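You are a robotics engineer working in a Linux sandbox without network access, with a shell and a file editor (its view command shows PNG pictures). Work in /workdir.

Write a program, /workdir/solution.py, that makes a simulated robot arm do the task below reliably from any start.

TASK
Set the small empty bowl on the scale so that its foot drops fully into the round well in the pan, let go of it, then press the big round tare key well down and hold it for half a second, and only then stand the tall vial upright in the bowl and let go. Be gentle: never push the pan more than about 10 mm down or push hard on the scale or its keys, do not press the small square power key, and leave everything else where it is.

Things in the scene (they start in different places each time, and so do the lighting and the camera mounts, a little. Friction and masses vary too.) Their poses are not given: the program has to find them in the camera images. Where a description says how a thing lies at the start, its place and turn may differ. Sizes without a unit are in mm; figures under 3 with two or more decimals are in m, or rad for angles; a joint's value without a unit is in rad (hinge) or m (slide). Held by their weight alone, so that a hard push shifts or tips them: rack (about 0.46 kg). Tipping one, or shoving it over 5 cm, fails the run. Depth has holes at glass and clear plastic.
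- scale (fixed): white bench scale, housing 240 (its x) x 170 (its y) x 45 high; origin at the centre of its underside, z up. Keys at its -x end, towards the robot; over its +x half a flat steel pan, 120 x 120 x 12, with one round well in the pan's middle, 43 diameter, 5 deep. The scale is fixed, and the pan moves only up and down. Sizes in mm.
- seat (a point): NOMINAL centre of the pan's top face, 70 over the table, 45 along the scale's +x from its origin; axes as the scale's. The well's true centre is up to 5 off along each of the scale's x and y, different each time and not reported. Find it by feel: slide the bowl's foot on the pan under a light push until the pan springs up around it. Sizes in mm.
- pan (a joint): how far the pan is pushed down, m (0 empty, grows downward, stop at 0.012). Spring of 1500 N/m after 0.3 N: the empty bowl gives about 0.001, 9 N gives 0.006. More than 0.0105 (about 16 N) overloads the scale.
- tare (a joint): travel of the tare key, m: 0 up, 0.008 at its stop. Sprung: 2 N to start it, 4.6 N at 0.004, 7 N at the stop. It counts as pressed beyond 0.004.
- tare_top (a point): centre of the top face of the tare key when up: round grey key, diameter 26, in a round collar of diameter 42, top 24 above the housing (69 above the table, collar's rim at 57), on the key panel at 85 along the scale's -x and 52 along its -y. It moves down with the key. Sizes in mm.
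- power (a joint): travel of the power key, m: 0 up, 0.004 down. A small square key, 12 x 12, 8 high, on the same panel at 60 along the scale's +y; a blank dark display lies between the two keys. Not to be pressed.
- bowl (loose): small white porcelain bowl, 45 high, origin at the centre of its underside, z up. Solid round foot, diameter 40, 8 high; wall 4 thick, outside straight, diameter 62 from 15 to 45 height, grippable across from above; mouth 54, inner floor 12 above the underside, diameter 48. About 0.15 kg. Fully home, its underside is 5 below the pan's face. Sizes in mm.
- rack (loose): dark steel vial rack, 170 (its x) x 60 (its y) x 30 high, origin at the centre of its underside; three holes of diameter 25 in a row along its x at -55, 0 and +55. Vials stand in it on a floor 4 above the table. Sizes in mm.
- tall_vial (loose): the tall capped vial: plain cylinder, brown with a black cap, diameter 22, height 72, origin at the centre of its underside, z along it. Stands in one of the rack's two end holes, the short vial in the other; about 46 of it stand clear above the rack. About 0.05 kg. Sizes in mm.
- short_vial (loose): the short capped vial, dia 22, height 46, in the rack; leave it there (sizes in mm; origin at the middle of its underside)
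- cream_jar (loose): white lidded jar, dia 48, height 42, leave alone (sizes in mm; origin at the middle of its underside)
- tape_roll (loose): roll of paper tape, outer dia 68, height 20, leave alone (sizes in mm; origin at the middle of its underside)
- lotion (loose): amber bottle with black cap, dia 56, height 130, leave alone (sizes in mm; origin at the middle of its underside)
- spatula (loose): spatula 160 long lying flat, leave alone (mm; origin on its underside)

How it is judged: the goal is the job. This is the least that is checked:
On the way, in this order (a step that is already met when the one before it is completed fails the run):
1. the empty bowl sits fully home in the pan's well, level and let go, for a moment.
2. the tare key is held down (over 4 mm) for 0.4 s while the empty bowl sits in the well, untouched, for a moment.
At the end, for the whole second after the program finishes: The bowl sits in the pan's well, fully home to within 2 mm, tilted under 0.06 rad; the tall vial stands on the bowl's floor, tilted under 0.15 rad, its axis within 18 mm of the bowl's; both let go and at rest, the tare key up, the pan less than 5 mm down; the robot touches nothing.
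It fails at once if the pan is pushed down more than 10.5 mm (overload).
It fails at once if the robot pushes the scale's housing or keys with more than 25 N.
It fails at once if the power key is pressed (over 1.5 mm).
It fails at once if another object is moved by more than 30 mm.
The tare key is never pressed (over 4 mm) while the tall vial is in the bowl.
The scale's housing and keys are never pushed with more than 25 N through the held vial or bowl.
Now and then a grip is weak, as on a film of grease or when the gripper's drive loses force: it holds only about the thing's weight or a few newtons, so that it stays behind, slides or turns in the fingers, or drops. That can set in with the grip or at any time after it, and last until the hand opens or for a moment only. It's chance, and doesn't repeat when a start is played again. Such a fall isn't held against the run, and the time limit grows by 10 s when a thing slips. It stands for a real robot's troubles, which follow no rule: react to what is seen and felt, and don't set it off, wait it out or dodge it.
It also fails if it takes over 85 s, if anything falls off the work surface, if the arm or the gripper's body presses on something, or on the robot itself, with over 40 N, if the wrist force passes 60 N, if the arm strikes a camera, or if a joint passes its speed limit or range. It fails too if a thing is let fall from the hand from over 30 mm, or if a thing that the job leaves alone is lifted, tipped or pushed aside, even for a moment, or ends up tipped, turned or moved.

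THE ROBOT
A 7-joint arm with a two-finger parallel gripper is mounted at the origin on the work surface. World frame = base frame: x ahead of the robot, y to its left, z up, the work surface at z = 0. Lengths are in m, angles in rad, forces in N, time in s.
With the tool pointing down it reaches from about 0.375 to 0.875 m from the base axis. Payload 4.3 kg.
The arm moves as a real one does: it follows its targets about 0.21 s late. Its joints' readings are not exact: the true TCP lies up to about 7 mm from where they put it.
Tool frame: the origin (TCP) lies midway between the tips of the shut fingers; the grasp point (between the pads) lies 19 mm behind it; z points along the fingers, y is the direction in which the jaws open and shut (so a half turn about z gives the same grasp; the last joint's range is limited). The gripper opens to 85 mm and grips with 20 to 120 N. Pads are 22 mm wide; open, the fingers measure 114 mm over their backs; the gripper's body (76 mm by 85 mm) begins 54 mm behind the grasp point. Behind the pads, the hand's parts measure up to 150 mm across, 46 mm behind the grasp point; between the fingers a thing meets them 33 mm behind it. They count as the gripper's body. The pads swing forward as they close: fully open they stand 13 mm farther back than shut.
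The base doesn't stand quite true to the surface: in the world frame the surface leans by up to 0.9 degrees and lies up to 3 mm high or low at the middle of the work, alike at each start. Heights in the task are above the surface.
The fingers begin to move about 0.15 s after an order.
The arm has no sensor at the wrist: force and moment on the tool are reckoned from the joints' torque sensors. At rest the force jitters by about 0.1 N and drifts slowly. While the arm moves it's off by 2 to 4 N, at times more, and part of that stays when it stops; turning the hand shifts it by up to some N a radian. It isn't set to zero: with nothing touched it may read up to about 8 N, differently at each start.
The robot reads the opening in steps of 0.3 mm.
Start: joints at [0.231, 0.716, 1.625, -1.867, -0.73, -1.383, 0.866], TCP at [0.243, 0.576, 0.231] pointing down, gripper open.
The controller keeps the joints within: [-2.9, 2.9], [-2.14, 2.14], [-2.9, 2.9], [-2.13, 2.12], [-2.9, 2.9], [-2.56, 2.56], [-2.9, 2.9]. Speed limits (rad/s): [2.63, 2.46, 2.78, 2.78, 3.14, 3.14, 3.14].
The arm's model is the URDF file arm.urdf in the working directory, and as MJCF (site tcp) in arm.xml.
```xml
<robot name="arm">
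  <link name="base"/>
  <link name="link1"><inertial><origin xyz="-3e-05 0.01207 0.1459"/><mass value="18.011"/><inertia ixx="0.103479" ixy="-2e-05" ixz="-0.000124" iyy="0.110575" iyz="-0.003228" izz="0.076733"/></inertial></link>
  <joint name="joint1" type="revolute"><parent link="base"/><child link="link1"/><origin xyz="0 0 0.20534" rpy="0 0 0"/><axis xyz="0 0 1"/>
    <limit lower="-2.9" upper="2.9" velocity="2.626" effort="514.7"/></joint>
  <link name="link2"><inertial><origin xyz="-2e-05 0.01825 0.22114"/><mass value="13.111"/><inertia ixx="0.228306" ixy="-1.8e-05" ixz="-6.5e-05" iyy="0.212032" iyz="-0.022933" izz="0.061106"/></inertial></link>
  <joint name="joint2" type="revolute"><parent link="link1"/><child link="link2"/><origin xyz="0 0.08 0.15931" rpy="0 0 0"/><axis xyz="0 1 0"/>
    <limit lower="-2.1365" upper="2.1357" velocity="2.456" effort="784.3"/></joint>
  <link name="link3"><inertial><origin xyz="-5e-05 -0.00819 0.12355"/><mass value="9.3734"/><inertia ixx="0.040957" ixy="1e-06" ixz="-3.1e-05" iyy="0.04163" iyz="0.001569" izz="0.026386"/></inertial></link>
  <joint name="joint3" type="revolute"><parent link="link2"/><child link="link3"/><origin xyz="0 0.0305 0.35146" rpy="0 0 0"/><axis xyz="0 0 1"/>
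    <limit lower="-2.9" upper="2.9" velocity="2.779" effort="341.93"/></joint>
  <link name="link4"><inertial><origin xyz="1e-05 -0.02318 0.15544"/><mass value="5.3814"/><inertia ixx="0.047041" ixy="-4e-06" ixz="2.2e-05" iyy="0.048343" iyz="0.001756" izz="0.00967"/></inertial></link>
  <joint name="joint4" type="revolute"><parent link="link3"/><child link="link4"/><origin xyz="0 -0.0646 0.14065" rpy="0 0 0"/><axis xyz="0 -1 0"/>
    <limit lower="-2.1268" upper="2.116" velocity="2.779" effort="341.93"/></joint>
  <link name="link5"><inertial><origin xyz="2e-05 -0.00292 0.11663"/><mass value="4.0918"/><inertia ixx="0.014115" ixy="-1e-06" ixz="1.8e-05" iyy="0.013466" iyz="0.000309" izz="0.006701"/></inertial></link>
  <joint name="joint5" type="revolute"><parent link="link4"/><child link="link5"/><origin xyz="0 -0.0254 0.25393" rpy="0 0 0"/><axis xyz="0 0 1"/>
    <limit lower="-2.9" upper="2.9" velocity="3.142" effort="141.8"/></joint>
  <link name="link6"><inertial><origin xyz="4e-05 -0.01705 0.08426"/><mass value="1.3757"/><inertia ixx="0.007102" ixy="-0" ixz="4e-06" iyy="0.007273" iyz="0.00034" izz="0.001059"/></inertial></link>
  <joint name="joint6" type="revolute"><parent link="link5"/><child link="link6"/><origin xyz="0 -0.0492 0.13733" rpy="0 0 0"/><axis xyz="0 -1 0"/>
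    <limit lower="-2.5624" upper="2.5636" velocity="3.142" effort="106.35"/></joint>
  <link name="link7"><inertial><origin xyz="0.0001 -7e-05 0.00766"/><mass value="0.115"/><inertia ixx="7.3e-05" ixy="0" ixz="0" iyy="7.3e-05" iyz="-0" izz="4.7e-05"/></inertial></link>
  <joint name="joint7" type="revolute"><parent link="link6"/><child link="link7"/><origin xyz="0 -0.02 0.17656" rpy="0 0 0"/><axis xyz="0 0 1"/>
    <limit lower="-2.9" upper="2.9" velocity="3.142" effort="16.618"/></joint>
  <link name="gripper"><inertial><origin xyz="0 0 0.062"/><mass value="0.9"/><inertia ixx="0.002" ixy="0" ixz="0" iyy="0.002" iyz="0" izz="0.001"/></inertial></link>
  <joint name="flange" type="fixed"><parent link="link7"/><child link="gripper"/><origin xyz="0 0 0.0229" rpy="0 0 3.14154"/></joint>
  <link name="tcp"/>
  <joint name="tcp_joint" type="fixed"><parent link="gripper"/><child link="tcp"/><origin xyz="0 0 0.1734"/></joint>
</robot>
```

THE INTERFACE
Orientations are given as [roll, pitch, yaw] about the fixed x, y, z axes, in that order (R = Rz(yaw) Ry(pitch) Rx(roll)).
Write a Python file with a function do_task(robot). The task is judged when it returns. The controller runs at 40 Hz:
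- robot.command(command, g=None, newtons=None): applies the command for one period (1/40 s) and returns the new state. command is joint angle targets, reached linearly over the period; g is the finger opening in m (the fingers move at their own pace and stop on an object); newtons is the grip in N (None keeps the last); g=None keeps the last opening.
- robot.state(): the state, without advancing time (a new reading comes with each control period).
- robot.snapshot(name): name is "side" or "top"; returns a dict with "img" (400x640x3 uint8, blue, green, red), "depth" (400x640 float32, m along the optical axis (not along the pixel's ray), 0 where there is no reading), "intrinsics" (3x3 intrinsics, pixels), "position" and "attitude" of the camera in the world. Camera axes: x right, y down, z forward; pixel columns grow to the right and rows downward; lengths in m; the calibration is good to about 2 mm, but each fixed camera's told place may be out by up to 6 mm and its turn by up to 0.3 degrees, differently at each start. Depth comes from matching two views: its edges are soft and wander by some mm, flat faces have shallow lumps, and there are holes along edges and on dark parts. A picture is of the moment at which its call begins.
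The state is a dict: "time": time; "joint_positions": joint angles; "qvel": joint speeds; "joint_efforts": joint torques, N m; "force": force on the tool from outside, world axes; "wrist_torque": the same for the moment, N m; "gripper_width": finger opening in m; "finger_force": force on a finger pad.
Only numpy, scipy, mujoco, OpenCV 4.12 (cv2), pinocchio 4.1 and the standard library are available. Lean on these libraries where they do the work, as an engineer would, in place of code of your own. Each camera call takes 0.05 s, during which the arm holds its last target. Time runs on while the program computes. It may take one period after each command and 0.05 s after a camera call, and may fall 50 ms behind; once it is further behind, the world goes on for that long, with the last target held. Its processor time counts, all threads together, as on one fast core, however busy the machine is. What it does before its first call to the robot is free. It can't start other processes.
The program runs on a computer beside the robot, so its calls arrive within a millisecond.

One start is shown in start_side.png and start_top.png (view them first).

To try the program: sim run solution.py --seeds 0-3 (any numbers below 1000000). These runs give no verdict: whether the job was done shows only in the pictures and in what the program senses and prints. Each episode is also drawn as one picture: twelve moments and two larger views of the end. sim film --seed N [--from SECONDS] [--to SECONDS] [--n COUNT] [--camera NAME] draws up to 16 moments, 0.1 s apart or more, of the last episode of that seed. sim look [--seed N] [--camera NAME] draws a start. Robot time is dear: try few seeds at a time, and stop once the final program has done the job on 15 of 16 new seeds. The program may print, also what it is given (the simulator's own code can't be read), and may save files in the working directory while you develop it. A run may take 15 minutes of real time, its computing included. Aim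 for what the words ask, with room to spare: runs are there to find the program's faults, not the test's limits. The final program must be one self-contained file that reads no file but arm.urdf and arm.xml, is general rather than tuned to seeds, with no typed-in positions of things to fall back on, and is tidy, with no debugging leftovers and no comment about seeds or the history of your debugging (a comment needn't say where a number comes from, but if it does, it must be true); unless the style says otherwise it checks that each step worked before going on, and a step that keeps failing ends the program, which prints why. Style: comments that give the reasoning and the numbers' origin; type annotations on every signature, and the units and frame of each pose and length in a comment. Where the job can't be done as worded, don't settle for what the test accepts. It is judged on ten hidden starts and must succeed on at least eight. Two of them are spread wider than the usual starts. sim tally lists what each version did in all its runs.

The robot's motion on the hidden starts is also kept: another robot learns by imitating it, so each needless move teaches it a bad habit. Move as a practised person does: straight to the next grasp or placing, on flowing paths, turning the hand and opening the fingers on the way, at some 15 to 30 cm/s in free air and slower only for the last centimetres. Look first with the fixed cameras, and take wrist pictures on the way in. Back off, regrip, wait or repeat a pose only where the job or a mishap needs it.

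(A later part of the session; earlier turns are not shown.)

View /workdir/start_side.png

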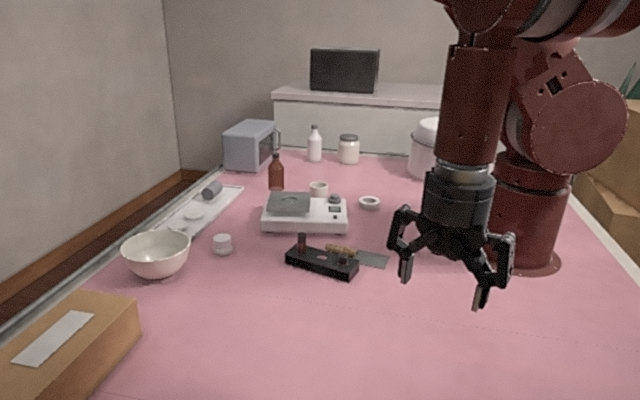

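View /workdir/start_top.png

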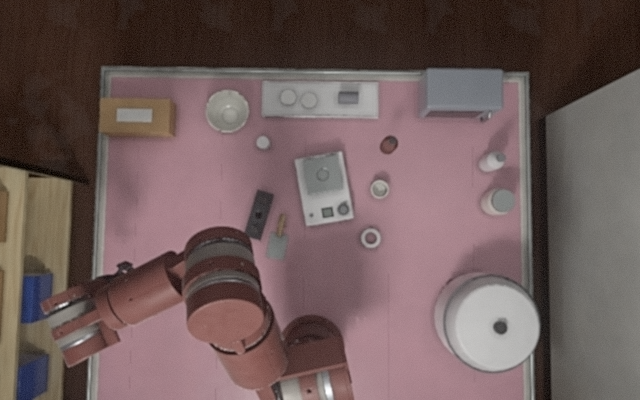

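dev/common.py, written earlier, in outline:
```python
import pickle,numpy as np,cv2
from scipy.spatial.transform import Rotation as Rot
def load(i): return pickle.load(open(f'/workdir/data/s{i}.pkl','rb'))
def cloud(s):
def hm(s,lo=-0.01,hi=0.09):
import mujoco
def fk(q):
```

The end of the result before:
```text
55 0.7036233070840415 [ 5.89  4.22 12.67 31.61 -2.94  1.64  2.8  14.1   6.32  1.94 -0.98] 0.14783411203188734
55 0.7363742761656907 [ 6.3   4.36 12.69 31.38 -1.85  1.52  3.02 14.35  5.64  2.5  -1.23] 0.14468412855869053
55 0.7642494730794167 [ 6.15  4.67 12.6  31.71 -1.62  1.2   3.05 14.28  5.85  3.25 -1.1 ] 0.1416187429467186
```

```bash
cd /workdir; cat > solution.py <<'E'
"""Seat the bowl in the scale's well, press the tare key, stand the tall vial in the bowl.

The cameras and the arm are each out by more than the well's 1.5 mm of play, so one Kalman
filter (World) estimates their errors together with the poses of the things.  It is fed by
matching known outlines to the pictures: the things' at the start, the hand's on every way in.
The last millimetres onto the pan, the key and the bowl's floor are felt.

Lengths are in m, angles in rad, forces in N, times in s, picture coordinates in pixels.
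Unless a comment names another frame, poses and points are in the TABLE frame: the robot's
base frame tipped and raised so that z = 0 is the work surface.
"""
from __future__ import annotations

import os
from typing import Any, Callable, NamedTuple, Sequence

import cv2
import mujoco
import numpy as np
from scipy.spatial.transform import Rotation

cv2.setNumThreads(1)

Array = np.ndarray
Pose = tuple[Array, Array]  # rotation matrix and position (m)
PoseOf = Callable[[Array], Pose]  # a pose as a function of the filter's state vector

UP = np.array([0.0, 0.0, 1.0])
PERIOD = 1 / 40


class Failure(Exception):
    """The job cannot go on."""


class Mishap(Exception):
    """A step went wrong in a way that another try may mend."""


def turn(vector: Sequence[float] | Array) -> Array:
    """Rotation matrix of a rotation vector (rad)."""
    return cv2.Rodrigues(np.asarray(vector, float))[0]


def turn_vector(rotation: Array) -> Array:
    """Rotation vector (rad) of a rotation matrix."""
    return Rotation.from_matrix(rotation).as_rotvec()


def ring(radius: float, z: float, count: int = 24) -> Array:
    """Points on a level circle about the z axis (m)."""
    angle = np.arange(count) * 2 * np.pi / count
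    return np.c_[radius * np.cos(angle), radius * np.sin(angle), np.full(count, z)]


def lattice(xs: Sequence[float], ys: Sequence[float], zs: Sequence[float]) -> Array:
    """Every combination of the coordinates, one point a row."""
    return np.stack(np.meshgrid(xs, ys, zs, indexing="ij"), -1).reshape(-1, 3).astype(float)


def cells(points: Array, size: float) -> Array:
    """The nodes (x, y in m) of a square grid that have one of the points nearest to them."""
    return np.unique(np.rint(points[:, :2] / size) @ [1, 1j]).view(float).reshape(-1, 2) * size


# ---------------------------------------------------------------------------------------------
# Shapes, as corners of convex bodies, each in its thing's own frame (m); sizes from the task.

SEAT = np.array([0.045, 0.0, 0.070])  # nominal middle of the pan's face, scale frame
KEY_TOP = np.array([-0.085, -0.052, 0.069])  # scale frame
WELL_DEPTH = 0.005
BOWL_FLOOR = 0.012
BOWL_HEIGHT = 0.045
VIAL_HEIGHT = 0.072
RACK_HOLES = (-0.055, 0.055)  # the end holes, along the rack's x
RACK_FLOOR = 0.004

HOUSING = lattice([-0.12, 0.12], [-0.085, 0.085], [0.008, 0.044])
DISPLAY = lattice([-0.103, -0.067], [-0.017, 0.023], [0.046])  # measured in top pictures
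COLLAR = np.vstack([ring(0.021, 0.045), ring(0.021, 0.057), ring(0.013, 0.069)]) + KEY_TOP * [1, 1, 0]
PAN = lattice([-0.06, 0.06], [-0.06, 0.06], [0.0])  # about the well's mouth: it is the pan's middle
WELL_SHADE = ring(0.0195, -0.003, 48)  # the dark line seen just inside the well's wall
BOWL = np.vstack([ring(0.02, 0.0), ring(0.031, 0.015), ring(0.031, 0.0445)])
RACK = lattice([-0.085, 0.085], [-0.03, 0.03], [0.0, 0.03])
VIAL = np.vstack([ring(0.011, 0.0), ring(0.011, VIAL_HEIGHT)])


def finger_shapes(width: float) -> tuple[Array, Array]:
    """Outer link and fingertip of the finger on the +y side at this opening (tool frame, m).

    The finger hangs on a 57 mm parallelogram link, which gives the stated 13 mm of forward
    swing.  The other sizes were fitted to side pictures of the hand.
    """
    pivot = np.array([0.0306, -0.108])
    across = 0.0376 - (0.085 - width) / 2
    link = np.array([across, np.sqrt(0.0571**2 - across**2)])
    swing = np.arctan2(link[1], link[0]) - np.arctan2(0.043, 0.0376)
    knuckle = pivot + turn([0, 0, swing])[:2, :2] @ [0.0316, -0.0018]
    heel = pivot + link + [0.0013, 0.003]
    disc = ring(1.0, 0.0, 12)[:, :2]
    section = np.vstack([knuckle + 0.0062 * disc, heel + 0.0046 * disc])
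    outer = np.vstack([np.c_[np.full(len(section), x), section] for x in (-0.0126, 0.0126)])
    tip = np.vstack([
        lattice([-0.0058, 0.0058], width / 2 + np.array([0.006, 0.0143]), [heel[1] + 0.016]),
        lattice([-0.0058, 0.0058], width / 2 + np.array([0.006, 0.0132]), [heel[1] + 0.045])])
    return outer, tip


# ---------------------------------------------------------------------------------------------
# Pictures

class View:
    """One camera picture, with the colour planes that the edge detectors read."""

    def __init__(self, name: str, shot: dict[str, Any], table_colour: Array | None = None) -> None:
        self.name = name
        self.depth = shot["depth"]
        self.focal = float(shot["intrinsics"][0][0])
        self.centre = np.asarray(shot["intrinsics"], float)[:2, 2]
        # The camera's pose as told, in the base frame.
        self.rotation = Rotation.from_euler("xyz", shot["attitude"]).as_matrix()
        self.position = np.asarray(shot["position"], float)
        self.image = shot["img"].astype(np.float32)
        self.grey = cv2.cvtColor(self.image, cv2.COLOR_BGR2GRAY)
        if table_colour is not None:
            self.learn_table(table_colour)

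    def learn_table(self, colour: Array) -> None:
        """Express the picture relative to the table's colour (blue, green, red)."""
        self.table_colour = colour
        self.level = float(colour @ [0.114, 0.587, 0.299])
        # Blur mixes light, not grey values: with the gamma undone, edges lie where they belong.
        self.light = cv2.pow(self.grey / self.level, 2.2)
        hue = colour - colour.mean()
        self.tint = cv2.transform(self.image, (hue / (hue @ colour))[None].astype(np.float32))
        # 1 on the table whether lit or shaded, 0 on white, grey and black, about 2 on brown.
        shade = (cv2.GaussianBlur(self.grey, (0, 0), 0.7) + 10) / (self.level + 10)
        self.tableness = cv2.GaussianBlur(self.tint, (0, 0), 0.7) / shade


def pick(image: Array, pixels: Array) -> Array:
    """The image's values at the nearest pixels."""
    u = np.clip(np.rint(pixels[..., 0]).astype(np.intp), 0, image.shape[1] - 1)
    v = np.clip(np.rint(pixels[..., 1]).astype(np.intp), 0, image.shape[0] - 1)
    return image[v, u]


def profile(image: Array, pixels: Array, normals: Array, steps: Array) -> Array:
    """The image along each outline point's normal, averaged a little along the outline."""
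    line = pixels[:, None] + normals[:, None] * steps[:, None]
    along = (normals[:, ::-1] * [0.6, -0.6])[:, None]
    return sum(cv2.remap(image, (line + side).astype(np.float32), None, cv2.INTER_CUBIC,
                         borderMode=cv2.BORDER_REPLICATE) for side in (along, -along)) / 2


# Edge detectors give a response for each outline point and each step along its outward
# normal, scaled so that more than 1 stands clear of the picture's noise.

def table_edge(view: View, pixels: Array, normals: Array, steps: Array) -> Array:
    """Colourless thing against the table; shadows do not fool it."""
    rise = profile(view.tint, pixels, normals, steps + 1) - profile(view.tint, pixels, normals, steps - 1)
    beyond = profile(view.tableness, pixels, normals, steps + 2.5)
    return rise / 0.18 * (beyond > 0.65) * (beyond < 1.4)


def dark_edge(view: View, pixels: Array, normals: Array, steps: Array) -> Array:
    """Dark thing against anything lighter."""
    outer, inner = (profile(view.light, pixels, normals, steps + s) for s in (0.5, -0.5))
    return (outer - inner) / 0.04


def pale_edge(view: View, pixels: Array, normals: Array, steps: Array) -> Array:
    """White thing against anything darker, or against the table."""
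    return np.maximum(-dark_edge(view, pixels, normals, steps) / 2, table_edge(view, pixels, normals, steps))


def dark_line(view: View, pixels: Array, normals: Array, steps: Array) -> Array:
    """Thin dark line, except next to a glint, which would shift it."""
    inner, middle, outer = (profile(view.grey, pixels, normals, steps + s) for s in (-1.5, 0, 1.5))
    return ((inner + outer) / 2 - middle) / 2 * (outer.max(1) < np.median(middle) + 18)[:, None]


class Part(NamedTuple):
    """A convex body whose outline is looked for, and which stretch of it to use."""

    corners: Array  # the thing's frame, m
    detector: Callable[[View, Array, Array, Array], Array]
    above: float = -np.inf  # only points higher than this in the thing's frame, m
    facing: Array | None = None  # only where the outline faces this way, the thing's frame


# ---------------------------------------------------------------------------------------------
# The estimate of everything

class Kinematics:
    """The arm's model."""

    def __init__(self) -> None:
        self.model = mujoco.MjModel.from_xml_path("arm.xml")
        self.data = mujoco.MjData(self.model)

    def pose(self, q: Array) -> Pose:
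        """The TCP in the base frame."""
        self.data.qpos[:] = q
        mujoco.mj_kinematics(self.model, self.data)
        return self.data.site_xmat[0].reshape(3, 3).copy(), self.data.site_xpos[0].copy()

    def jacobian(self) -> Array:
        """The TCP's 6 x 7 Jacobian in the base frame, at the joints last given to pose()."""
        jacobian = np.zeros((6, 7))
        mujoco.mj_comPos(self.model, self.data)
        mujoco.mj_jacSite(self.model, self.data, jacobian[:3], jacobian[3:], 0)
        return jacobian


# The filter's unknowns with their standard deviations, about half the bounds the task states.
CAMERA_DOUBT = [0.0035] * 3 + [0.002] * 3 + [0.004]  # place (m), turn (rad), depth scale
STANDING_DOUBT = [0.02, 0.02, 1e-4, 1e-4, 1e-4, 0.1]  # a thing roughly found on a level support
UNKNOWNS = {
    "top": CAMERA_DOUBT,
    "side": CAMERA_DOUBT,
    "surface": [0.002, 0.011, 0.011],  # height (m) at WORK_MIDDLE, slopes along x and y
    "joints": [0.002] * 7,  # offsets of the joint readings, rad
    "tool": [0.0007] * 3,  # what those do not explain of the TCP's error, tool frame, m
    "delay": [0.005],  # of the joint readings behind a picture, s
    "well": [0.003, 0.003, 1e-4],  # the well's mouth from SEAT, scale frame, m
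    "scale": STANDING_DOUBT,  # each thing: position (m) and a small turn (rad)
    "rack": STANDING_DOUBT,
    "bowl": STANDING_DOUBT,
    "vial": STANDING_DOUBT,
}
WORK_MIDDLE = np.array([0.55, 0.0, 0.0])  # where the surface's height is reckoned, base frame


class World:
    """Extended Kalman filter over UNKNOWNS.  A held thing's pose is kept in the tool frame."""

    def __init__(self, kinematics: Kinematics) -> None:
        self.kinematics = kinematics
        ends = np.cumsum([len(doubt) for doubt in UNKNOWNS.values()])
        self.at = {name: slice(end - len(UNKNOWNS[name]), end) for name, end in zip(UNKNOWNS, ends)}
        self.x = np.zeros(ends[-1])
        self.cov = np.diag(np.concatenate(list(UNKNOWNS.values())) ** 2)
        self.attitude: dict[str, Array] = {}  # each thing's rotation before its small turn
        self.held: str | None = None
        self.reading: dict[str, Any] = {}  # the robot's state that hand() refers to

    # Poses as functions of a state vector x.

    def surface(self, x: Array) -> Pose:
        """The table frame in the base frame."""
        height, slope_x, slope_y = x[self.at["surface"]]
        rotation = turn([slope_y, -slope_x, 0.0])
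        return rotation, WORK_MIDDLE + height * UP - rotation @ WORK_MIDDLE

    def camera(self, view: View, x: Array) -> Pose:
        """The camera's true pose."""
        error = x[self.at[view.name]]
        rotation, origin = self.surface(x)
        return rotation.T @ turn(error[3:6]) @ view.rotation, (view.position + error[:3] - origin) @ rotation

    def tool(self, q: Array, x: Array) -> Pose:
        """The TCP's true pose when the joints read q."""
        r, p = self.kinematics.pose(q + x[self.at["joints"]])
        rotation, origin = self.surface(x)
        return rotation.T @ r, (p + r @ x[self.at["tool"]] - origin) @ rotation

    def hand(self, x: Array) -> Pose:
        """The TCP's true pose at the moment of self.reading."""
        return self.tool(self.reading["joint_positions"] + self.reading["qvel"] * x[self.at["delay"]], x)

    def own(self, name: str, x: Array) -> Pose:
        """A thing's pose as it is kept: in the tool frame if it is held."""
        values = x[self.at[name]]
        return turn(values[3:]) @ self.attitude[name], values[:3]

    def pose(self, name: str, x: Array) -> Pose:
        """The pose of a thing, the "hand" or the "well" (its mouth)."""
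        if name == "hand":
            return self.hand(x)
        if name == "well":
            rotation, origin = self.own("scale", x)
            return rotation, origin + rotation @ (SEAT + x[self.at["well"]])
        r, p = self.own(name, x)
        if name != self.held:
            return r, p
        rotation, origin = self.hand(x)
        return rotation @ r, origin + rotation @ p

    def where(self, name: str) -> Array:
        """The best estimate of a position."""
        return self.pose(name, self.x)[1].copy()

    # Filter steps.

    def linearise(self, function: Callable[[Array], Array]) -> tuple[Array, Array]:
        """A function's value and Jacobian at the present estimate."""
        value = function(self.x)
        nudged = [function(self.x + nudge) for nudge in np.eye(len(self.x)) * 1e-5]
        return value, (np.array(nudged) - value).T / 1e-5

    def loosen(self, name: str, doubt: Sequence[float] | Array) -> None:
        """Allow for an unknown change with these standard deviations."""
        self.cov[self.at[name], self.at[name]] += np.diag(np.square(doubt))

    def put(self, name: str, pose_of: PoseOf, doubt: Sequence[float] = STANDING_DOUBT) -> None:
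        """Give a thing a new pose, keeping its ties to the unknowns that it is made from."""
        attitude = pose_of(self.x)[0]

        def values(x: Array) -> Array:
            rotation, position = pose_of(x)
            small = rotation @ attitude.T
            return np.r_[position, small[2, 1], small[0, 2], small[1, 0]]

        value, jacobian = self.linearise(values)
        change = np.eye(len(self.x))
        change[self.at[name]] = jacobian
        self.x[self.at[name]], self.attitude[name] = value, attitude
        self.cov = change @ self.cov @ change.T
        self.loosen(name, doubt)

    def observe(self, misfit: Callable[[Array], Array], noise: float) -> None:
        """Learn that a function of the state is zero, to within the noise."""
        value, jacobian = self.linearise(misfit)
        spread = jacobian @ self.cov @ jacobian.T + np.eye(len(value)) * noise**2
        gain = np.linalg.solve(spread, jacobian @ self.cov).T
        self.x = self.x - gain @ value
        self.cov = self.cov - gain @ spread @ gain.T

    def grasp(self, name: str) -> None:
        """The thing now moves with the hand; the jaws have drawn it onto their middle plane."""
        def in_hand(x: Array) -> Pose:
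            (r, p), (rotation, origin) = self.own(name, x), self.hand(x)
            return rotation.T @ r, (p - origin) @ rotation * [1, 0, 1]

        self.put(name, in_hand, [0.0004] * 3 + [0.005] * 3)
        self.held = name

    def let_go(self) -> None:
        """The held thing stays where it is."""
        name = self.held
        if name is not None:
            self.put(name, lambda x: self.pose(name, x), [0.0005] * 3 + [0.005] * 3)
            self.held = None

    # Pictures.

    def project(self, view: View, pose: Pose, points: Array) -> tuple[Array, Array]:
        """Pixels and depths (m) of points given in the frame of the pose."""
        rotation, origin = self.camera(view, self.x)
        local = points @ (pose[0].T @ rotation) + (pose[1] - origin) @ rotation
        return local[..., :2] / local[..., 2:] * view.focal + view.centre, local[..., 2]

    def cloud(self, view: View) -> Array:
        """The point seen at each pixel; at the camera itself where there is no depth."""
        depth = view.depth * (1 + self.x[self.at[view.name]][6])
        v, u = np.indices(depth.shape)
        rays = np.dstack([(u - view.centre[0]) / view.focal, (v - view.centre[1]) / view.focal, np.ones_like(depth)])
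        rotation, origin = self.camera(view, self.x)
        return (rays * depth[..., None]) @ rotation.T + origin

    def outline(self, view: View, pose: Pose, part: Part) -> tuple[Array, Array]:
        """Points (the thing's frame) 1.5 pixels apart on a part's outline, and outward normals."""
        pixels = self.project(view, pose, part.corners)[0]
        first = cv2.convexHull(pixels.astype(np.float32), returnPoints=False)[:, 0]
        second = np.roll(first, -1)
        sides = pixels[second] - pixels[first]
        lengths = np.linalg.norm(sides, axis=1)
        ends = np.cumsum(lengths)
        along = np.arange(0.75, ends[-1], 1.5)
        i = np.searchsorted(ends, along)
        back = ((ends[i] - along) / lengths[i])[:, None]
        points = part.corners[first[i]] * back + part.corners[second[i]] * (1 - back)
        normals = np.c_[sides[i, 1], -sides[i, 0]] / lengths[i, None]
        keep = points[:, 2] > part.above
        if part.facing is not None:
            way = np.diff(self.project(view, pose, np.array([0 * UP, 0.01 * part.facing]))[0], axis=0)[0]
            keep &= normals @ way > 0.4 * np.linalg.norm(way)
        return points[keep], normals[keep]

    def align(self, view: View, name: str, parts: Sequence[Part], reach: float, need: float = 0.3) -> bool:
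        """Match a thing's outline within reach (pixels) and learn from it, if the share
        of the outline that is found comes to need."""
        pose = self.pose(name, self.x)
        steps = np.arange(-np.ceil(reach) - 1.5, np.ceil(reach) + 1.6, 0.5)
        outlines = [(part, *self.outline(view, pose, part)) for part in parts]
        outlines = [outline for outline in outlines if len(outline[1])]
        if not outlines:
            return False
        points, normals = (np.vstack([outline[i] for outline in outlines]) for i in (1, 2))
        response = np.vstack([part.detector(view, self.project(view, pose, p)[0], n, steps) for part, p, n in outlines])
        rows = np.arange(len(points))

        # First the shift of the whole outline that gathers most edge, so that no point
        # settles on a neighbour's edge.
        shifts = lattice(steps, steps, [0.0])[:, :2]
        shifts = shifts[np.linalg.norm(shifts, axis=1) <= reach]
        columns = np.rint((shifts @ normals.T - steps[0]) * 2).astype(int)
        offsets = normals @ shifts[np.sqrt(np.maximum(response, 0))[rows, columns].sum(1).argmax()]

        # The edges tell of the thing's six motions relative to the camera.  Three more terms
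        # soak up the errors that all points share: two of shift and one of swelling by blur.
        start = self.camera(view, self.x)[0].T @ pose[0]

        def motion(x: Array) -> Array:
            (r, p), (rotation, origin) = self.pose(name, x), self.camera(view, x)
            small = start.T @ rotation.T @ r
            return np.r_[start.T @ rotation.T @ (p - origin), small[2, 1], small[0, 2], small[1, 0]]

        jacobian = self.linearise(motion)[1]
        pixels = self.project(view, pose, points)[0]
        moved = [self.project(view, pose, points + e[:3] + np.cross(e[3:], points))[0] for e in np.eye(6) * 1e-5]
        basis = np.c_[((np.array(moved) - pixels) * normals).sum(2).T / 1e-5, normals, np.ones(len(points))]
        prior = np.diag(np.square([0.0] * 6 + [0.12, 0.12, 0.3]))
        prior[:6, :6] = jacobian @ self.cov @ jacobian.T
        for window in (2.0, 1.5, 1.2):
            i = np.where(abs(steps - offsets[:, None]) <= window, response, -np.inf).argmax(1).clip(1, len(steps) - 2)
            before, peak, after = response[rows, i - 1], response[rows, i], response[rows, i + 1]
            is_edge = (peak >= before) & (peak >= after) & (peak > 1)
            found = steps[i] + is_edge * 0.25 * (before - after) / np.minimum(before - 2 * peak + after, -1e-6)
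            for _ in range(3):
                # Half a pixel of noise a point; stray edges are weighted down.
                weights = is_edge / (1 + (2 * (found - offsets) / window) ** 2) ** 2 / 0.5**2
                information, pull = basis.T @ (basis * weights[:, None]), basis.T @ (weights * found)
                inverse = np.linalg.inv(np.eye(9) + information @ prior)
                offsets = basis @ prior @ inverse @ pull
        share = np.mean(is_edge & (abs(found - offsets) < 0.7))
        if share < need:
            return False
        lever = self.cov @ jacobian.T
        self.x = self.x + lever @ (inverse @ pull)[:6]
        self.cov = self.cov - lever @ (inverse @ information)[:6, :6] @ lever.T
        self.cov = (self.cov + self.cov.T) / 2
        return True

    def align_hand(self, view: View, reach: float = 3.0) -> bool:
        """Learn the arm's error from the dark outer edges of the fingers."""
        outer, tip = finger_shapes(self.reading["gripper_width"])
        parts = []
        for side in (1.0, -1.0):
            parts.append(Part(outer * [1, side, 1], dark_edge, facing=np.array([0, side, 0.2])))
            parts.append(Part(tip * [1, side, 1], dark_edge, facing=np.array([0, side, 0.7])))
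        return self.align(view, "hand", parts, reach, need=0.5)


# ---------------------------------------------------------------------------------------------
# Finding the things

def in_reach(points: Array) -> Array:
    """Which points lie in front of the robot where the arm could get at them."""
    radius = np.hypot(points[..., 0], points[..., 1])
    return (points[..., 0] > 0.2) & (radius > 0.33) & (radius < 0.9) & (abs(points[..., 1]) < 0.6)


def standing(x: float, y: float, yaw: float = 0.0, z: float = 0.0) -> PoseOf:
    """A fixed upright pose."""
    return lambda _: (turn([0, 0, yaw]), np.array([x, y, z]))


def fit_surface(world: World, view: View) -> None:
    """Learn the table's plane and colour from a view."""
    points = world.cloud(view)[::4, ::4]
    near = in_reach(points) & (abs(points[..., 2]) < 0.03)
    points, colours = points[near], view.image[::4, ::4][near]
    terms = np.c_[np.ones(len(points)), points[:, :2]]
    flat = np.ones(len(points), bool)
    for _ in range(4):
        plane = np.linalg.lstsq(terms[flat], points[flat, 2], rcond=None)[0]
        misfit = points[:, 2] - terms @ plane
        flat = abs(misfit) < 2.3 * misfit[flat].std()
    view.learn_table(np.median(colours[flat], axis=0))
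    # Four far-apart points of the plane stand for it, each good to about a millimetre.
    spots = lattice([0.35, 0.7], [-0.3, 0.3], [0.0])
    spots[:, 2] = plane[0] + spots[:, :2] @ plane[1:]
    rotation, origin = world.camera(view, world.x)
    local = (spots - origin) @ rotation / (1 + world.x[world.at[view.name]][6])

    def heights(x: Array) -> Array:
        r, p = world.camera(view, x)
        return (1 + x[world.at[view.name]][6]) * local @ r[2] + p[2]

    world.observe(heights, 0.001)


def find_scale(world: World, top: View, side: View) -> None:
    """The scale is the raised block of its size; it also ties the two cameras together."""
    points = world.cloud(top)
    raised = in_reach(points) & (points[..., 2] > 0.025) & (points[..., 2] < 0.1) & (top.tableness < 0.55)
    mask = cv2.morphologyEx(raised.astype(np.uint8), cv2.MORPH_CLOSE, np.ones((3, 3)))
    # A disc of 25 pixels, some 85 mm, wipes out the small things, even those touching it.
    mask = cv2.morphologyEx(mask, cv2.MORPH_OPEN, cv2.getStructuringElement(cv2.MORPH_ELLIPSE, (25, 25)))
    count, labels = cv2.connectedComponents(mask)
    blocks = []
    for label in range(1, count):
        block = points[(labels == label) & raised]
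        centre, size, degrees = cv2.minAreaRect(block[:, :2].astype(np.float32))
        yaw = np.radians(degrees + (0 if size[0] > size[1] else 90))
        if ((block[:, :2] - centre) @ [np.cos(yaw), np.sin(yaw)]) @ (block[:, 2] - block[:, 2].mean()) < 0:
            yaw += np.pi  # the pan makes the +x half the higher one
        blocks.append((abs(max(size) - 0.24) + abs(min(size) - 0.17), *centre, yaw))
    if not blocks or min(blocks)[0] > 0.08:
        raise Failure("the scale is not in the top picture")
    world.put("scale", standing(*min(blocks)[1:]))
    panel = [Part(DISPLAY, dark_edge), Part(COLLAR, dark_edge)]
    if not world.align(top, "scale", [Part(HOUSING, table_edge), *panel], 5):
        raise Failure("the block taken for the scale does not have its outline")
    world.align(top, "well", [Part(WELL_SHADE, dark_line)], 3)
    # The two cameras may disagree by some 30 mm, which is 13 pixels of the side picture.
    if not world.align(side, "scale", panel, 13):
        raise Failure("the scale's key panel is not in the side picture")
    world.align(side, "well", [Part(PAN, dark_edge)], 2)


class Survey:
    """A pair of views, sorted into bare table, pale things and dark things."""

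    def __init__(self, world: World, top: View, side: View) -> None:
        self.world, self.top, self.side = world, top, side
        self.views = (top, side)
        self.clouds = [world.cloud(view) for view in self.views]
        self.bare = [(abs(view.tableness - 1.07) < 0.52) & ((cloud[..., 2] < 0.018) | (view.depth == 0))
                     for view, cloud in zip(self.views, self.clouds)]
        # White walls pick up much of the table's colour, so pale allows for that.
        self.pale = [(view.tableness < 0.9) & (view.grey > 0.45 * view.level) & ~bare
                     for view, bare in zip(self.views, self.bare)]
        self.dark = [(view.grey < 0.7 * view.level) & ~bare for view, bare in zip(self.views, self.bare)]

    def low_points(self, masks: Sequence[Array]) -> Array:
        """Points of this class at the height of the bowl or rack, off the scale."""
        points = np.vstack([cloud[mask & (abs(cloud[..., 2] - 0.034) < 0.016)]
                            for cloud, mask in zip(self.clouds, masks)])
        rotation, origin = self.world.pose("scale", self.world.x)
        off_scale = (abs((points - origin) @ rotation)[:, :2] > [0.135, 0.1]).any(1)
        return points[off_scale & in_reach(points)]

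    def scores(self, places: Array, solid: Array, around: Array, masks: Sequence[Array]) -> Array:
        """For each place (x, y), up to 0.9, how well the solid points show the class at
        their depth and the points around show bare table.  Hidden points do not count."""
        points = np.c_[places, np.zeros(len(places))][:, None] + np.vstack([solid, around])
        n, total, weights = len(solid), 0.0, 0.3
        for view, bare_mask, mask in zip(self.views, self.bare, masks):
            pixels, expected = self.world.project(view, (np.eye(3), 0 * UP), points)
            depth, bare = pick(view.depth, pixels), pick(bare_mask, pixels)
            visible = (depth == 0) | (depth > expected - 0.08)
            match = pick(mask, pixels) & ((abs(depth - expected) < 0.06) | (depth == 0))
            inside = (np.where(bare, -2.0, match) * visible)[:, :n].sum(1) / (visible[:, :n].sum(1) + 1)
            outside = (bare & visible)[:, n:].sum(1) / (visible[:, n:].sum(1) + 1)
            total += visible.mean(1) * inside * (0.2 + 0.8 * outside)
            weights += visible.mean(1)
        return total / weights

    def find_bowl(self) -> bool:
        """Find the bowl standing on the table.  The jar is too narrow to fill the pattern,
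        the tape too low and open in the middle, the large things have no table around."""
        spread = np.arange(-4, 5) * 0.006
        seeds = cells(self.low_points(self.pale), 0.02)
        places = cells((seeds[:, None] + lattice(spread, spread, [0.0])[:, :2]).reshape(-1, 2), 0.006)
        solid = np.vstack([ring(0.026, 0.041, 12), ring(0.024, 0.02, 6), ring(0.008, 0.014, 6)])
        scores = self.scores(places, solid, ring(0.046, 0.02, 12), self.pale)
        while len(places) and scores.max() > 0.3:
            best = places[scores.argmax()]
            kept = self.world.x.copy(), self.world.cov.copy()
            self.world.put("bowl", standing(*best))
            # From the side only the rim is sharp: the wall fades into the table's colour.
            from_top = self.world.align(self.top, "bowl", [Part(BOWL, table_edge)], 4, need=0.45)
            from_side = self.world.align(self.side, "bowl", [Part(BOWL, table_edge, above=0.02)], 4, need=0.45)
            if from_top or from_side:
                return True
            self.world.x, self.world.cov = kept
            scores[np.linalg.norm(places - best, axis=1) < 0.04] = 0
        return False

    def find_rack(self) -> bool:
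        """Find the rack, and the tall vial in it."""
        world = self.world
        places = cells(self.low_points(self.dark), 0.008)
        if not len(places):
            return False
        solid = lattice(np.linspace(-0.075, 0.075, 6), [-0.018, 0.018], [0.028])
        around = np.vstack([lattice([-0.06, 0, 0.06], [-0.048, 0.048], [0.015]),
                            lattice([-0.102, 0.102], [-0.015, 0.015], [0.015])])
        yaws = np.radians(np.arange(-90, 90, 5))
        scores = np.array([self.scores(places, solid @ turn([0, 0, -yaw]), around @ turn([0, 0, -yaw]), self.dark)
                           for yaw in yaws])
        i, j = np.unravel_index(scores.argmax(), scores.shape)
        world.put("rack", standing(*places[j], yaws[i]))
        from_top = world.align(self.top, "rack", [Part(RACK, table_edge)], 6, need=0.45)
        from_side = world.align(self.side, "rack", [Part(RACK, dark_edge, above=0.003)], 5, need=0.45)
        if not (from_top or from_side):
            return False

        # The caps stand 76 and 50 mm high: compare the highest points over the end holes.
        rotation, origin = world.pose("rack", world.x)
        points = np.vstack([cloud[(abs(cloud[..., 2] - 0.055) < 0.04) & ~bare]
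                            for cloud, bare in zip(self.clouds, self.bare)])
        local = (points - origin) @ rotation
        tops = [np.sort(local[np.hypot(local[:, 0] - x, local[:, 1]) < 0.018, 2])[-8:].sum() for x in RACK_HOLES]
        for hole in np.array(RACK_HOLES)[np.argsort(tops)[::-1]]:
            def in_hole(x: Array, hole: float = hole) -> Pose:
                r, p = world.pose("rack", x)
                return r, p + r @ [hole, 0.0, RACK_FLOOR]

            world.put("vial", in_hole, [0.0007, 0.0007, 1e-4, 0.003, 0.003, 1e-4])
            if world.align(self.side, "vial", [CAP], 2, need=0.6):
                return True
        world.put("vial", lambda x: in_hole(x, RACK_HOLES[np.argmax(tops)]), [0.001, 0.001] + [1e-4] * 4)
        return True

    def obstacles(self) -> Array:
        """Points on everything that stands on the table, without the arm."""
        cloud = self.clouds[0]
        # Depth is smeared for some pixels around the arm.
        arm = cv2.dilate(((cloud[..., 2] > 0.3) & (self.top.depth > 0)).astype(np.uint8), np.ones((15, 15)))
        return cloud[(self.top.depth > 0) & (arm == 0) & ~self.bare[0] & (cloud[..., 2] > 0.008) & (cloud[..., 0] > 0.2)]


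CAP = Part(VIAL, dark_edge, above=0.045)  # the vial's black top


# ---------------------------------------------------------------------------------------------
# Moving

CRUISE = 0.3  # m/s
ACCELERATION = 0.9  # m/s^2, along the path and in bends
FEEL_SPEED = 0.012  # m/s: with the arm's lag of 0.21 s the target leads by 2.5 mm
CLEARANCE = 0.018  # m over whatever is passed
HAND_RADIUS = 0.06  # m, open fingers over their backs
INNER_RADIUS = 0.46  # m from the base axis: nearer in, the elbow comes close to its stop
JOINT_RANGE = np.array([2.9, 2.14, 2.9, 2.12, 2.9, 2.56, 2.9]) - 0.02
JOINT_STEP = np.array([2.63, 2.46, 2.78, 2.78, 3.14, 3.14, 3.14]) * 0.7 * PERIOD


def hand_down(yaw: float) -> Array:
    """The tool pointing down, its jaws opening along the bearing yaw."""
    return turn([0, 0, yaw]) @ np.array([[0.0, 1, 0], [1, 0, 0], [0, 0, -1]])


def swivel(position: Array) -> float:
    """Joint 3 for working at a position: the elbow up, and leaning over for near places,
    because that unbends joint 4."""
    return float(np.interp(np.hypot(*position[:2]), [0.38, 0.52], [-0.7, -0.15]))


def ease(share: Array | float) -> Array:
    """Smooth step from 0 to 1."""
    share = np.clip(share, 0.0, 1.0)
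    return share * share * (3 - 2 * share)


def lay_path(start: Array, goal: Array, rise: float, fall: float, hang: float, obstacles: Array) -> tuple[Array, Array]:
    """Points from start to goal, and how far across each is (0 to 1).

    Straight up by rise, over in the lowest arc that keeps whatever hangs below the TCP
    clear of the obstacles, straight down by fall.
    """
    u = np.linspace(0, 1, 81)
    across = ease(u) if rise > 0 else u + u * u - u**3  # with no rise, set off sideways at once
    track = start[:2] + np.outer(across, goal[:2] - start[:2])
    radius = np.linalg.norm(track, axis=1)
    bulge = 4 * across * (1 - across)
    least = min(INNER_RADIUS, radius[0], radius[-1])
    track *= (1 + bulge * max(0.0, ((least - radius[1:-1]) / bulge[1:-1]).max()) / radius)[:, None]

    obstacles = obstacles[((obstacles[:, :2] > track.min(0) - 0.1) & (obstacles[:, :2] < track.max(0) + 0.1)).all(1)]
    # Only a tall bottle's cap shows in the depth, so tall things get its body's radius added.
    berth = HAND_RADIUS + 0.03 * (obstacles[:, 2] > 0.118)
    near = np.linalg.norm(track[::4, None] - obstacles[:, :2], axis=2) < berth
    floor = np.interp(u, u[::4], (near * obstacles[:, 2]).max(1, initial=0.0)) + CLEARANCE + hang
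    span = np.linalg.norm(goal[:2] - start[:2])
    if span < 0.01:
        floor[:] = 0.0
    first = max(start[2] + rise, floor[0] - 0.008) if rise > 0 else start[2]
    last = max(goal[2] + fall, floor[-1] - 0.008)
    for arch in np.arange(0.0, 0.3, 0.005) + min(0.04, 0.2 * span):
        second = first + arch if rise > 0 else first + (last + arch - first) / 3
        height = (1 - u)**3 * first + 3 * u * (1 - u)**2 * second + 3 * u * u * (1 - u) * (last + arch) + u**3 * last
        if (height >= floor - 0.009)[4:-4].all():
            break
    middle = np.c_[track, height]
    up, down = np.linspace(start, middle[0], 40)[:-1], np.linspace(middle[-1], goal, 60)[1:]
    points, across = np.vstack([up, middle, down]), np.r_[np.zeros(len(up)), u, np.ones(len(down))]
    distinct = np.r_[True, np.linalg.norm(np.diff(points, axis=0), axis=1) > 1e-6]
    return points[distinct], across[distinct]


def time_path(points: Array, turning: Array, end_speed: float) -> Array:
    """The time at each point, within the limits of speed and acceleration.

    turning is the joint travel (rad) on each stretch that is not due to the TCP's moving.
    """
    stretches = np.diff(points, axis=0)
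    lengths = np.linalg.norm(stretches, axis=1)
    bends = np.linalg.norm(np.diff(stretches / lengths[:, None], axis=0), axis=1) * 2 / (lengths[1:] + lengths[:-1])
    left = np.r_[np.cumsum(lengths[::-1])[::-1], 0.0]
    speeds = np.minimum(CRUISE, np.sqrt(ACCELERATION / np.r_[1.0, bends + 1e-6, 1.0]))
    speeds[1:] = np.minimum(speeds[1:], 1.4 * lengths / (turning + 1e-9))
    speeds = np.minimum(speeds, max(end_speed, 0.02) + 3.5 * left)  # ease in over the last centimetres
    speeds[0], speeds[-1] = 0.0, end_speed
    for i in range(len(lengths)):
        speeds[i + 1] = min(speeds[i + 1], np.sqrt(speeds[i] ** 2 + 2 * ACCELERATION * lengths[i]))
    for i in reversed(range(len(lengths))):
        speeds[i] = min(speeds[i], np.sqrt(speeds[i + 1] ** 2 + 2 * ACCELERATION * lengths[i]))
    return np.r_[0.0, np.cumsum(2 * lengths / (speeds[1:] + speeds[:-1]))]


class Arm:
    """Moves the true TCP, as well as the filter knows it."""

    def __init__(self, robot: Any, world: World) -> None:
        self.robot, self.world = robot, world
        self.state = robot.state()
        self.q = np.array(self.state["joint_positions"], float)
        # The estimate that the arm steers by.  It follows the filter's only in free air,
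        # and gradually, so that a new picture never jerks the hand.
        self.x = world.x.copy()
        self.target = world.tool(self.q, self.x)
        self.opening: float | None = None
        self.grip: float | None = None
        self.trace: list[tuple[float, float]] = []  # TCP height and upward force, each period

    def actual(self) -> Array:
        """Where the TCP is now."""
        return self.world.tool(self.state["joint_positions"], self.x)[1]

    def solve(self, q: Array, pose: Pose, elbow: float, rounds: int) -> Array:
        """Joints near q that reach the pose with joint 3 at elbow (damped Newton steps)."""
        q, free = q.copy(), [0, 1, 3, 4, 5, 6]
        q[2] = elbow
        to_base = self.world.surface(self.x)[0]
        for _ in range(rounds):
            rotation, position = self.world.tool(q, self.x)
            jacobian = self.world.kinematics.jacobian()[:, free]
            error = np.r_[to_base @ (pose[1] - position), to_base @ turn_vector(pose[0] @ rotation.T)]
            step = jacobian.T @ np.linalg.solve(jacobian @ jacobian.T + 1e-5 * np.eye(6), error)
            q[free] += step * min(1.0, 0.3 / (abs(step).max() + 1e-12))
        return q

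    def step(self, pose: Pose | None = None, elbow: float | None = None, periods: int = 1) -> None:
        """One control period towards the pose, or holding the last one."""
        if pose is not None:
            q = self.solve(self.q, pose, self.q[2] if elbow is None else elbow, 2)
            if (abs(q) > JOINT_RANGE).any():
                raise Failure(f"a joint would pass its range on the way to {pose[1].round(3)}")
            self.q += (q - self.q) / max(1.0, (abs(q - self.q) / (JOINT_STEP * periods)).max())
            self.target = pose
        self.state = self.robot.command(self.q, self.opening, self.grip)
        self.trace.append((self.actual()[2], self.state["force"][2]))

    def hold(self, seconds: float) -> None:
        """Keep the target."""
        for _ in range(round(seconds / PERIOD)):
            self.step()

    def arrive(self, tolerance: float) -> None:
        """Wait out the arm's lag until the TCP is within the tolerance (m) of its target."""
        for _ in range(24):
            if np.linalg.norm(self.actual() - self.target[1]) < tolerance:
                return
            self.step()

    def shift(self, offset: Array, speed: float) -> None:
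        """Move the target a short way in a straight line."""
        rotation, start = self.target
        count = max(1, int(np.ceil(np.linalg.norm(offset) / speed / PERIOD)))
        for i in range(1, count + 1):
            self.step((rotation, start + offset * i / count))

    def stop(self) -> None:
        """Cancel the lead that the target has over the TCP."""
        self.step((self.target[0], self.actual()))

    def travel(self, goal: PoseOf, obstacles: Array, *, rise: float, fall: float, hang: float = 0.0,
               end_speed: float = 0.0, opening: float | None = None, look: Callable[[], None] | None = None,
               watch: Callable[[], None] | None = None) -> None:
        """One flowing move to the goal, which follows the estimate as it improves.

        The hand turns and takes the opening while it crosses over.  look is called a few times
        on the way in, watch every period.
        """
        world = self.world
        self.x = world.x.copy()
        start, end = world.tool(self.q, self.x), goal(self.x)
        end = end[0], end[1].copy()
        points, across = lay_path(start[1], end[1], rise, fall, hang, obstacles)
        swing = turn_vector(end[0] @ start[0].T)
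        elbows = self.q[2], swivel(end[1])
        turned = ease(across / 0.85)
        turning = np.diff(turned) * max(np.linalg.norm(swing), abs(elbows[1] - elbows[0]))
        times = time_path(points, turning, end_speed)
        risen = times[np.argmax(across > 0)]
        due = [t for t in times[-1] - np.array([2.6, 1.7, 1.1, 0.6]) if t > risen + 0.25] if look else []
        # The joint offsets explain most of how the arm's error changes from place to place.
        world.loosen("tool", np.full(3, 0.0015 * np.linalg.norm(end[1] - start[1]) ** 0.5))

        now, periods = 0.0, 1
        while now < times[-1]:
            now += periods * PERIOD
            looking = bool(due) and now >= due[0]
            # A picture holds the target for two periods: lead by one before and catch up after.
            t = now + looking * PERIOD
            self.x += 0.2 * (world.x - self.x)
            rotation, position = goal(self.x)
            share = np.interp(t, times, turned)
            point = np.array([np.interp(t, times, axis) for axis in points.T]) + position - end[1]
            if opening is not None and t >= risen:
                self.opening = opening
            self.step((turn(share * turn_vector(rotation @ start[0].T)) @ start[0], point),
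                      elbows[0] + share * (elbows[1] - elbows[0]), periods + looking)
            periods = 1
            if watch:
                watch()
            if looking:
                due.pop(0)
                look()
                periods = 3

    def press(self, preload: float, stiffness: float, depth: float, lowest: float,
              watch: Callable[[], None] | None = None) -> float | None:
        """Go on down until a spring (N, N/m) is pushed in by depth (m), but not below lowest.

        Returns the TCP's height at first touch, or None if nothing was met.  The force's zero
        wanders, so zero and touch are fitted together to the last centimetre of the way down.
        """
        del self.trace[:-24]
        touch = None
        for _ in range(400):
            heights, forces = np.array(self.trace).T
            recent = heights < heights[-1] + 0.012
            heights, forces = heights[recent], forces[recent]
            candidates = heights[-1] + np.arange(0.0001, 0.008, 0.0001)
            pushed = candidates[:, None] - heights
            springs = (pushed > 0) * (preload + stiffness * pushed)
            misfits = (forces - springs).var(1)
            best = misfits.argmin()
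            rose = forces[-2:].mean() - np.median(forces[pushed[best] <= 0]) if (pushed[best] <= 0).sum() > 3 else 0.0
            if rose > 1.7 and misfits[best] < 0.6 * forces.var():
                touch = candidates[best]
            elif touch is not None and heights[-1] > touch - depth / 2:
                touch = touch if rose > 1.0 else None
            bottom = lowest if touch is None else max(lowest, touch - depth)
            if forces[-1] - forces[:4].mean() > 11:  # far more than any spring here should give
                self.stop()
                self.shift(0.001 * UP, FEEL_SPEED)
                return heights[-1] + depth if touch is None else touch
            if abs(heights[-1] - bottom) < 0.0004 and abs(self.target[1][2] - bottom) < 0.0003:
                return touch
            change = np.clip(bottom - self.target[1][2], -FEEL_SPEED * PERIOD, 2 * FEEL_SPEED * PERIOD)
            self.step((self.target[0], self.target[1] + change * UP))
            if watch:
                watch()
        return touch


# ---------------------------------------------------------------------------------------------
# The job

PAN_SPRING = 0.3, 1500.0  # N to start it, N/m
KEY_SPRING = 2.0, 625.0  # 2 N to start it, 7 N at 8 mm
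SEATING_PUSH = 0.003  # m of pan travel, 4.8 N
KEY_TRAVEL = 0.0062  # m: well past the 4 mm that count, short of the hard stop at 8 mm
OPEN = 0.085
TRIES = 4


class Grasp(NamedTuple):
    """How a thing is taken from above."""

    diameter: float  # m
    height: float  # of the TCP over the thing's underside, m
    opening: float  # on the way in, m
    newtons: float
    fall: float  # straight way in, m


# The pads cover the bowl's straight wall.  The vial is taken by its top 29 mm, which leaves the
# fingertips 17 mm over the rack and 10 mm over the bowl's rim.
GRASPS = {"bowl": Grasp(0.062, 0.009, OPEN, 35.0, 0.045), "vial": Grasp(0.022, 0.043, 0.05, 25.0, 0.04)}


class Job:
    """The three steps, each checked before the next."""

    def __init__(self, robot: Any) -> None:
        self.robot = robot
        self.world = world = World(Kinematics())
        world.reading = robot.state()
        side, top = View("side", robot.snapshot("side")), View("top", robot.snapshot("top"))
        for view in (top, side):
            fit_surface(world, view)
        self.table_colours = {"top": top.table_colour, "side": side.table_colour}
        self.viewpoint = side.position
        find_scale(world, top, side)
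        survey = Survey(world, top, side)
        if not survey.find_bowl():
            raise Failure("the bowl is not in the pictures")
        if not survey.find_rack():
            raise Failure("the rack is not in the pictures")
        world.align_hand(side, 14)
        self.scenery = survey.obstacles()
        for name, radius in (("bowl", 0.04), ("vial", 0.02)):
            self.scenery = self.scenery[np.linalg.norm(self.scenery[:, :2] - world.where(name)[:2], axis=1) > radius]
        # The arm may have hidden the rack from above.
        rotation, origin = world.pose("rack", world.x)
        self.scenery = np.vstack([self.scenery, lattice(np.linspace(-0.08, 0.08, 9), [-0.025, 0.025], [0.03]) @ rotation.T + origin])
        self.arm = Arm(robot, world)

    def obstacles(self) -> Array:
        """Points on top of everything but the held thing."""
        points = [self.scenery]
        for name, corners in (("bowl", BOWL), ("vial", VIAL)):
            if name != self.world.held:
                rotation, origin = self.world.pose(name, self.world.x)
                points.append(corners @ rotation.T + origin)
        return np.vstack(points)

    def view(self, name: str = "side") -> View:
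        """A new picture, with the filter told where the joints were at that moment."""
        self.world.reading = self.robot.state()
        return View(name, self.robot.snapshot(name), self.table_colours[name])

    def look_at_hand(self) -> None:
        """Refine the arm's error."""
        self.world.align_hand(self.view())

    def broadside(self, position: Array) -> float:
        """The jaws' bearing square to the side camera's line of sight.  The camera then measures
        best along the jaws, the one direction in which an error would shove the thing."""
        sight = position - self.viewpoint
        return float(np.arctan2(sight[0], -sight[1]))

    def jaw_bearing(self, name: str) -> float:
        """The bearing nearest to broadside at which the fingers have room beside the thing."""
        grasp, centre = GRASPS[name], self.world.where(name)
        points = self.scenery - centre
        points = points[np.linalg.norm(points[:, :2], axis=1) < 0.1]
        options = []
        for change in (0.0, 0.25, -0.25, 0.5, -0.5, 0.8, -0.8, 1.1, -1.1, 1.4):
            yaw = self.broadside(centre) + change
            along, beside, height = abs(points @ turn([0, 0, yaw])).T
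            tips = (along < grasp.opening / 2 + 0.022) & (beside < 0.019) & (points[:, 2] > grasp.height)
            heels = (along < grasp.opening / 2 + 0.04) & (beside < 0.022) & (points[:, 2] > grasp.height + 0.045)
            options.append(((tips | heels).sum() + 4 * abs(change), yaw))
        return min(options)[1]

    def pick_up(self, name: str) -> None:
        """Go to the standing thing and close the fingers on it."""
        world, arm, grasp = self.world, self.arm, GRASPS[name]
        rotation = hand_down(self.jaw_bearing(name))
        rise = 0.0 if arm.target[1][2] > 0.2 else 0.015
        arm.travel(lambda x: (rotation, world.pose(name, x)[1] + grasp.height * UP), self.obstacles(),
                   rise=rise, fall=grasp.fall, opening=grasp.opening, look=self.look_at_hand)
        arm.arrive(0.003)  # the fingers start late enough for the rest
        arm.opening, arm.grip = 0.0, grasp.newtons
        widths = []
        for _ in range(50):
            arm.step()
            widths.append(arm.state["gripper_width"])
            if len(widths) > 4 and widths[-1] < widths[0] - 0.003 and widths[-4] - widths[-1] < 0.0005:
                break
        if abs(widths[-1] - grasp.diameter) > 0.004:
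            raise Mishap(f"the fingers closed to {widths[-1] * 1000:.0f} mm on the {name}")
        world.reading = arm.state
        world.grasp(name)

    def mind_grip(self) -> None:
        """The fingers close further as soon as the thing leaves them."""
        if self.arm.state["gripper_width"] < GRASPS[self.world.held].diameter - 0.005:
            raise Mishap(f"the {self.world.held} slipped out of the fingers")

    def carrying_to(self, place: Callable[[Array], Array]) -> PoseOf:
        """The hand's pose that puts the held thing's underside at the place."""
        rotation = self.arm.target[0]
        return lambda x: (rotation, place(x) - rotation @ self.world.own(self.world.held, x)[1])

    def release(self, opening: float) -> None:
        """Open the fingers until they are clear of the thing."""
        arm, diameter = self.arm, GRASPS[self.world.held].diameter
        self.world.reading = arm.state
        self.world.let_go()
        arm.opening = opening
        for _ in range(30):
            arm.step()
            if arm.state["gripper_width"] > diameter + 0.003:
                return
        raise Failure("the fingers do not open")

    def seat_bowl(self) -> None:
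        """Take the bowl, put its foot into the well and let go."""
        world, arm = self.world, self.arm
        self.pick_up("bowl")
        goal = self.carrying_to(lambda x: world.pose("well", x)[1] + 0.003 * UP)
        arm.travel(goal, self.obstacles(), rise=0.02, fall=0.015, hang=GRASPS["bowl"].height,
                   end_speed=FEEL_SPEED, look=self.look_at_hand, watch=self.mind_grip)
        on_pan = arm.target[1][2] - 0.003
        touch = arm.press(*PAN_SPRING, SEATING_PUSH, on_pan - WELL_DEPTH - 0.006, self.mind_grip)
        print("seat", None if touch is None else (touch - on_pan) * 1000)
        self.view()
        arm.opening = OPEN
        arm.shift(0.0015 * UP, 0.02)
        self.release(OPEN)

    def press_tare(self) -> None:
        """Press the key with the shut fingers and hold it."""
        world, arm = self.world, self.arm
        rotation = arm.target[0]

        def over_key(x: Array) -> Pose:
            r, p = world.pose("scale", x)
            return rotation, p + r @ KEY_TOP + 0.004 * UP

        arm.travel(over_key, self.obstacles(), rise=0.04, fall=0.012, end_speed=FEEL_SPEED, opening=0.0,
                   look=self.look_at_hand)
        top = arm.target[1][2] - 0.004
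        touch = arm.press(*KEY_SPRING, KEY_TRAVEL, top - 0.011)
        print("key", None if touch is None else (touch - top) * 1000)
        arm.hold(0.25)
        self.view()
        arm.hold(0.2)

    def stand_vial(self) -> None:
        """Take the vial, stand it in the middle of the bowl and let go."""
        world, arm = self.world, self.arm
        self.pick_up("vial")
        goal = self.carrying_to(lambda x: world.pose("well", x)[1] + (BOWL_FLOOR - WELL_DEPTH + 0.003) * UP)
        arm.travel(goal, self.obstacles(), rise=0.035, fall=0.04, hang=GRASPS["vial"].height,
                   end_speed=FEEL_SPEED, look=self.look_at_hand, watch=self.mind_grip)
        level = arm.target[1][2] - 0.003
        touch = arm.press(*PAN_SPRING, 0.0015, level - 0.007, self.mind_grip)
        print("vial", None if touch is None else (touch - level) * 1000)
        self.view()
        self.release(0.05)
        rotation, position = arm.target
        arm.travel(lambda x: (rotation, position + 0.07 * UP), self.obstacles(), rise=0.035, fall=0.0)
        arm.arrive(0.003)
        self.view()
        self.view("top")


def do_task(robot: Any) -> None:
    """Do the job, or print why it had to stop."""
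    try:
        job = Job(robot)
        job.seat_bowl()
        job.press_tare()
        job.stand_vial()
    except (Failure, Mishap) as reason:
        print(f"Stopped: {reason}")
E
cat > dev/rec.py <<'E'
import sys,pickle,os,traceback,time; sys.path.insert(0,'/workdir')
import numpy as np
import solution as S
HOOK={}
class Rec:
    def __init__(s,r): s.r=r; s.log=[]; s.shots=[]; s.events=[]
    def state(s): return s.r.state()
    def command(s,q,g=None,n=None):
        if 'cmd' in HOOK: q,g,n=HOOK['cmd'](s,q,g,n)
        st=s.r.command(q,g,n); s.log.append((np.array(q),g,st)); return st
    def snapshot(s,n):
        st=s.r.state(); sh=s.r.snapshot(n); w=getattr(s,'w',None)
        s.shots.append((n,st,sh,None if w is None else (w.x.copy(),w.cov.copy(),dict(w.attitude),w.held))); return sh
def do_task(robot):
    R=Rec(robot); init=S.World.__init__
    def i2(w,*a): init(w,*a); R.w=w
    S.World.__init__=i2
    for cls in (S.Job,S.Arm):
        for nm in ('travel','press','pick_up','release','search_well','recover'):
            if hasattr(cls,nm):
                def wrap(f,nm=nm):
                    def g(*a,**k): R.events.append((robot.state()['time'],nm)); return f(*a,**k)
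                    return g
                setattr(cls,nm,wrap(getattr(cls,nm)))
    try: S.do_task(R)
    except Exception: traceback.print_exc(file=sys.stdout)
    key='%.5f'%R.shots[0][2]['position'][0]; print('KEY',key)
    pickle.dump((R.log,R.shots,R.events),open('/workdir/data/r_%s.pkl'%key,'wb'))
E
cat > dev/go.sh <<'E'
#!/bin/bash
# usage: go.sh program seeds [--film]
cd /workdir; sim run "$@" > /tmp/out.txt 2>&1
awk '/^seed [0-9]+:/{s=$2; sub(":","",s)} /KEY/{print $2, s}' /tmp/out.txt | while read k s; do mv data/r_$k.pkl data/r$s.pkl; done
grep -v -E "KEY|printed:" /tmp/out.txt | sed 's/peaks (forces.*limit): //'
E
chmod +x dev/go.sh
cat > dev/fake.py <<'E'
# offline kinematic dry run on the saved start pictures
import sys; sys.path.insert(0,'/workdir')
from common import *
import solution as S, time
np.set_printoptions(precision=2,suppress=True,linewidth=200)
class Fake:
    def __init__(s,d): s.d=d; s.s=dict(d['s']); s.Q=[]; s.obj=0
    def state(s): return dict(s.s)
    def snapshot(s,n): s.s['time']+=.05; return s.d[n+'0']
    def command(s,q,g=None,n=None):
        s.Q.append(q.copy()); s.s['joint_positions']=q.copy(); s.s['time']+=.025
        if g is not None: s.s['gripper_width']=max(g,s.obj,s.s['gripper_width']-.0035)
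        return dict(s.s)
for i in range(12):
    f=Fake(load(i)); t=time.process_time(); j=S.Job(f); t=time.process_time()-t
    f.obj=.062; j.seat_bowl(); f.obj=0; j.press_tare(); f.obj=.022; j.stand_vial()
    Q=np.array(f.Q); print(i,'%.2f'%t,'%.1f'%f.s['time'],Q.min(0),Q.max(0))
E
python dev/fake.py | grep -v None
```

```text
Traceback (most recent call last):
  File "/workdir/dev/fake.py", line 16, in <module>
    f.obj=.062; j.seat_bowl(); f.obj=0; j.press_tare(); f.obj=.022; j.stand_vial()
                ~~~~~~~~~~~^^
  File "/workdir/solution.py", line 990, in seat_bowl
    self.pick_up("bowl")
    ~~~~~~~~~~~~^^^^^^^^
  File "/workdir/solution.py", line 950, in pick_up
    arm.travel(lambda x: (rotation, world.pose(name, x)[1] + grasp.height * UP), self.obstacles(),
    ~~~~~~~~~~^^^^^^^^^^^^^^^^^^^^^^^^^^^^^^^^^^^^^^^^^^^^^^^^^^^^^^^^^^^^^^^^^^^^^^^^^^^^^^^^^^^^
  File "/workdir/solution.py", line 807, in travel
    self.step((turn(share * turn_vector(rotation @ start[0].T)) @ start[0], point),
    ~~~~~~~~~^^^^^^^^^^^^^^^^^^^^^^^^^^^^^^^^^^^^^^^^^^^^^^^^^^^^^^^^^^^^^^^^^^^^^^
  File "/workdir/solution.py", line 743, in step
    raise Failure(f"a joint would pass its range on the way to {pose[1].round(3)}")
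solution.Failure: a joint would pass its range on the way to [0.33 0.42 0.19]
```

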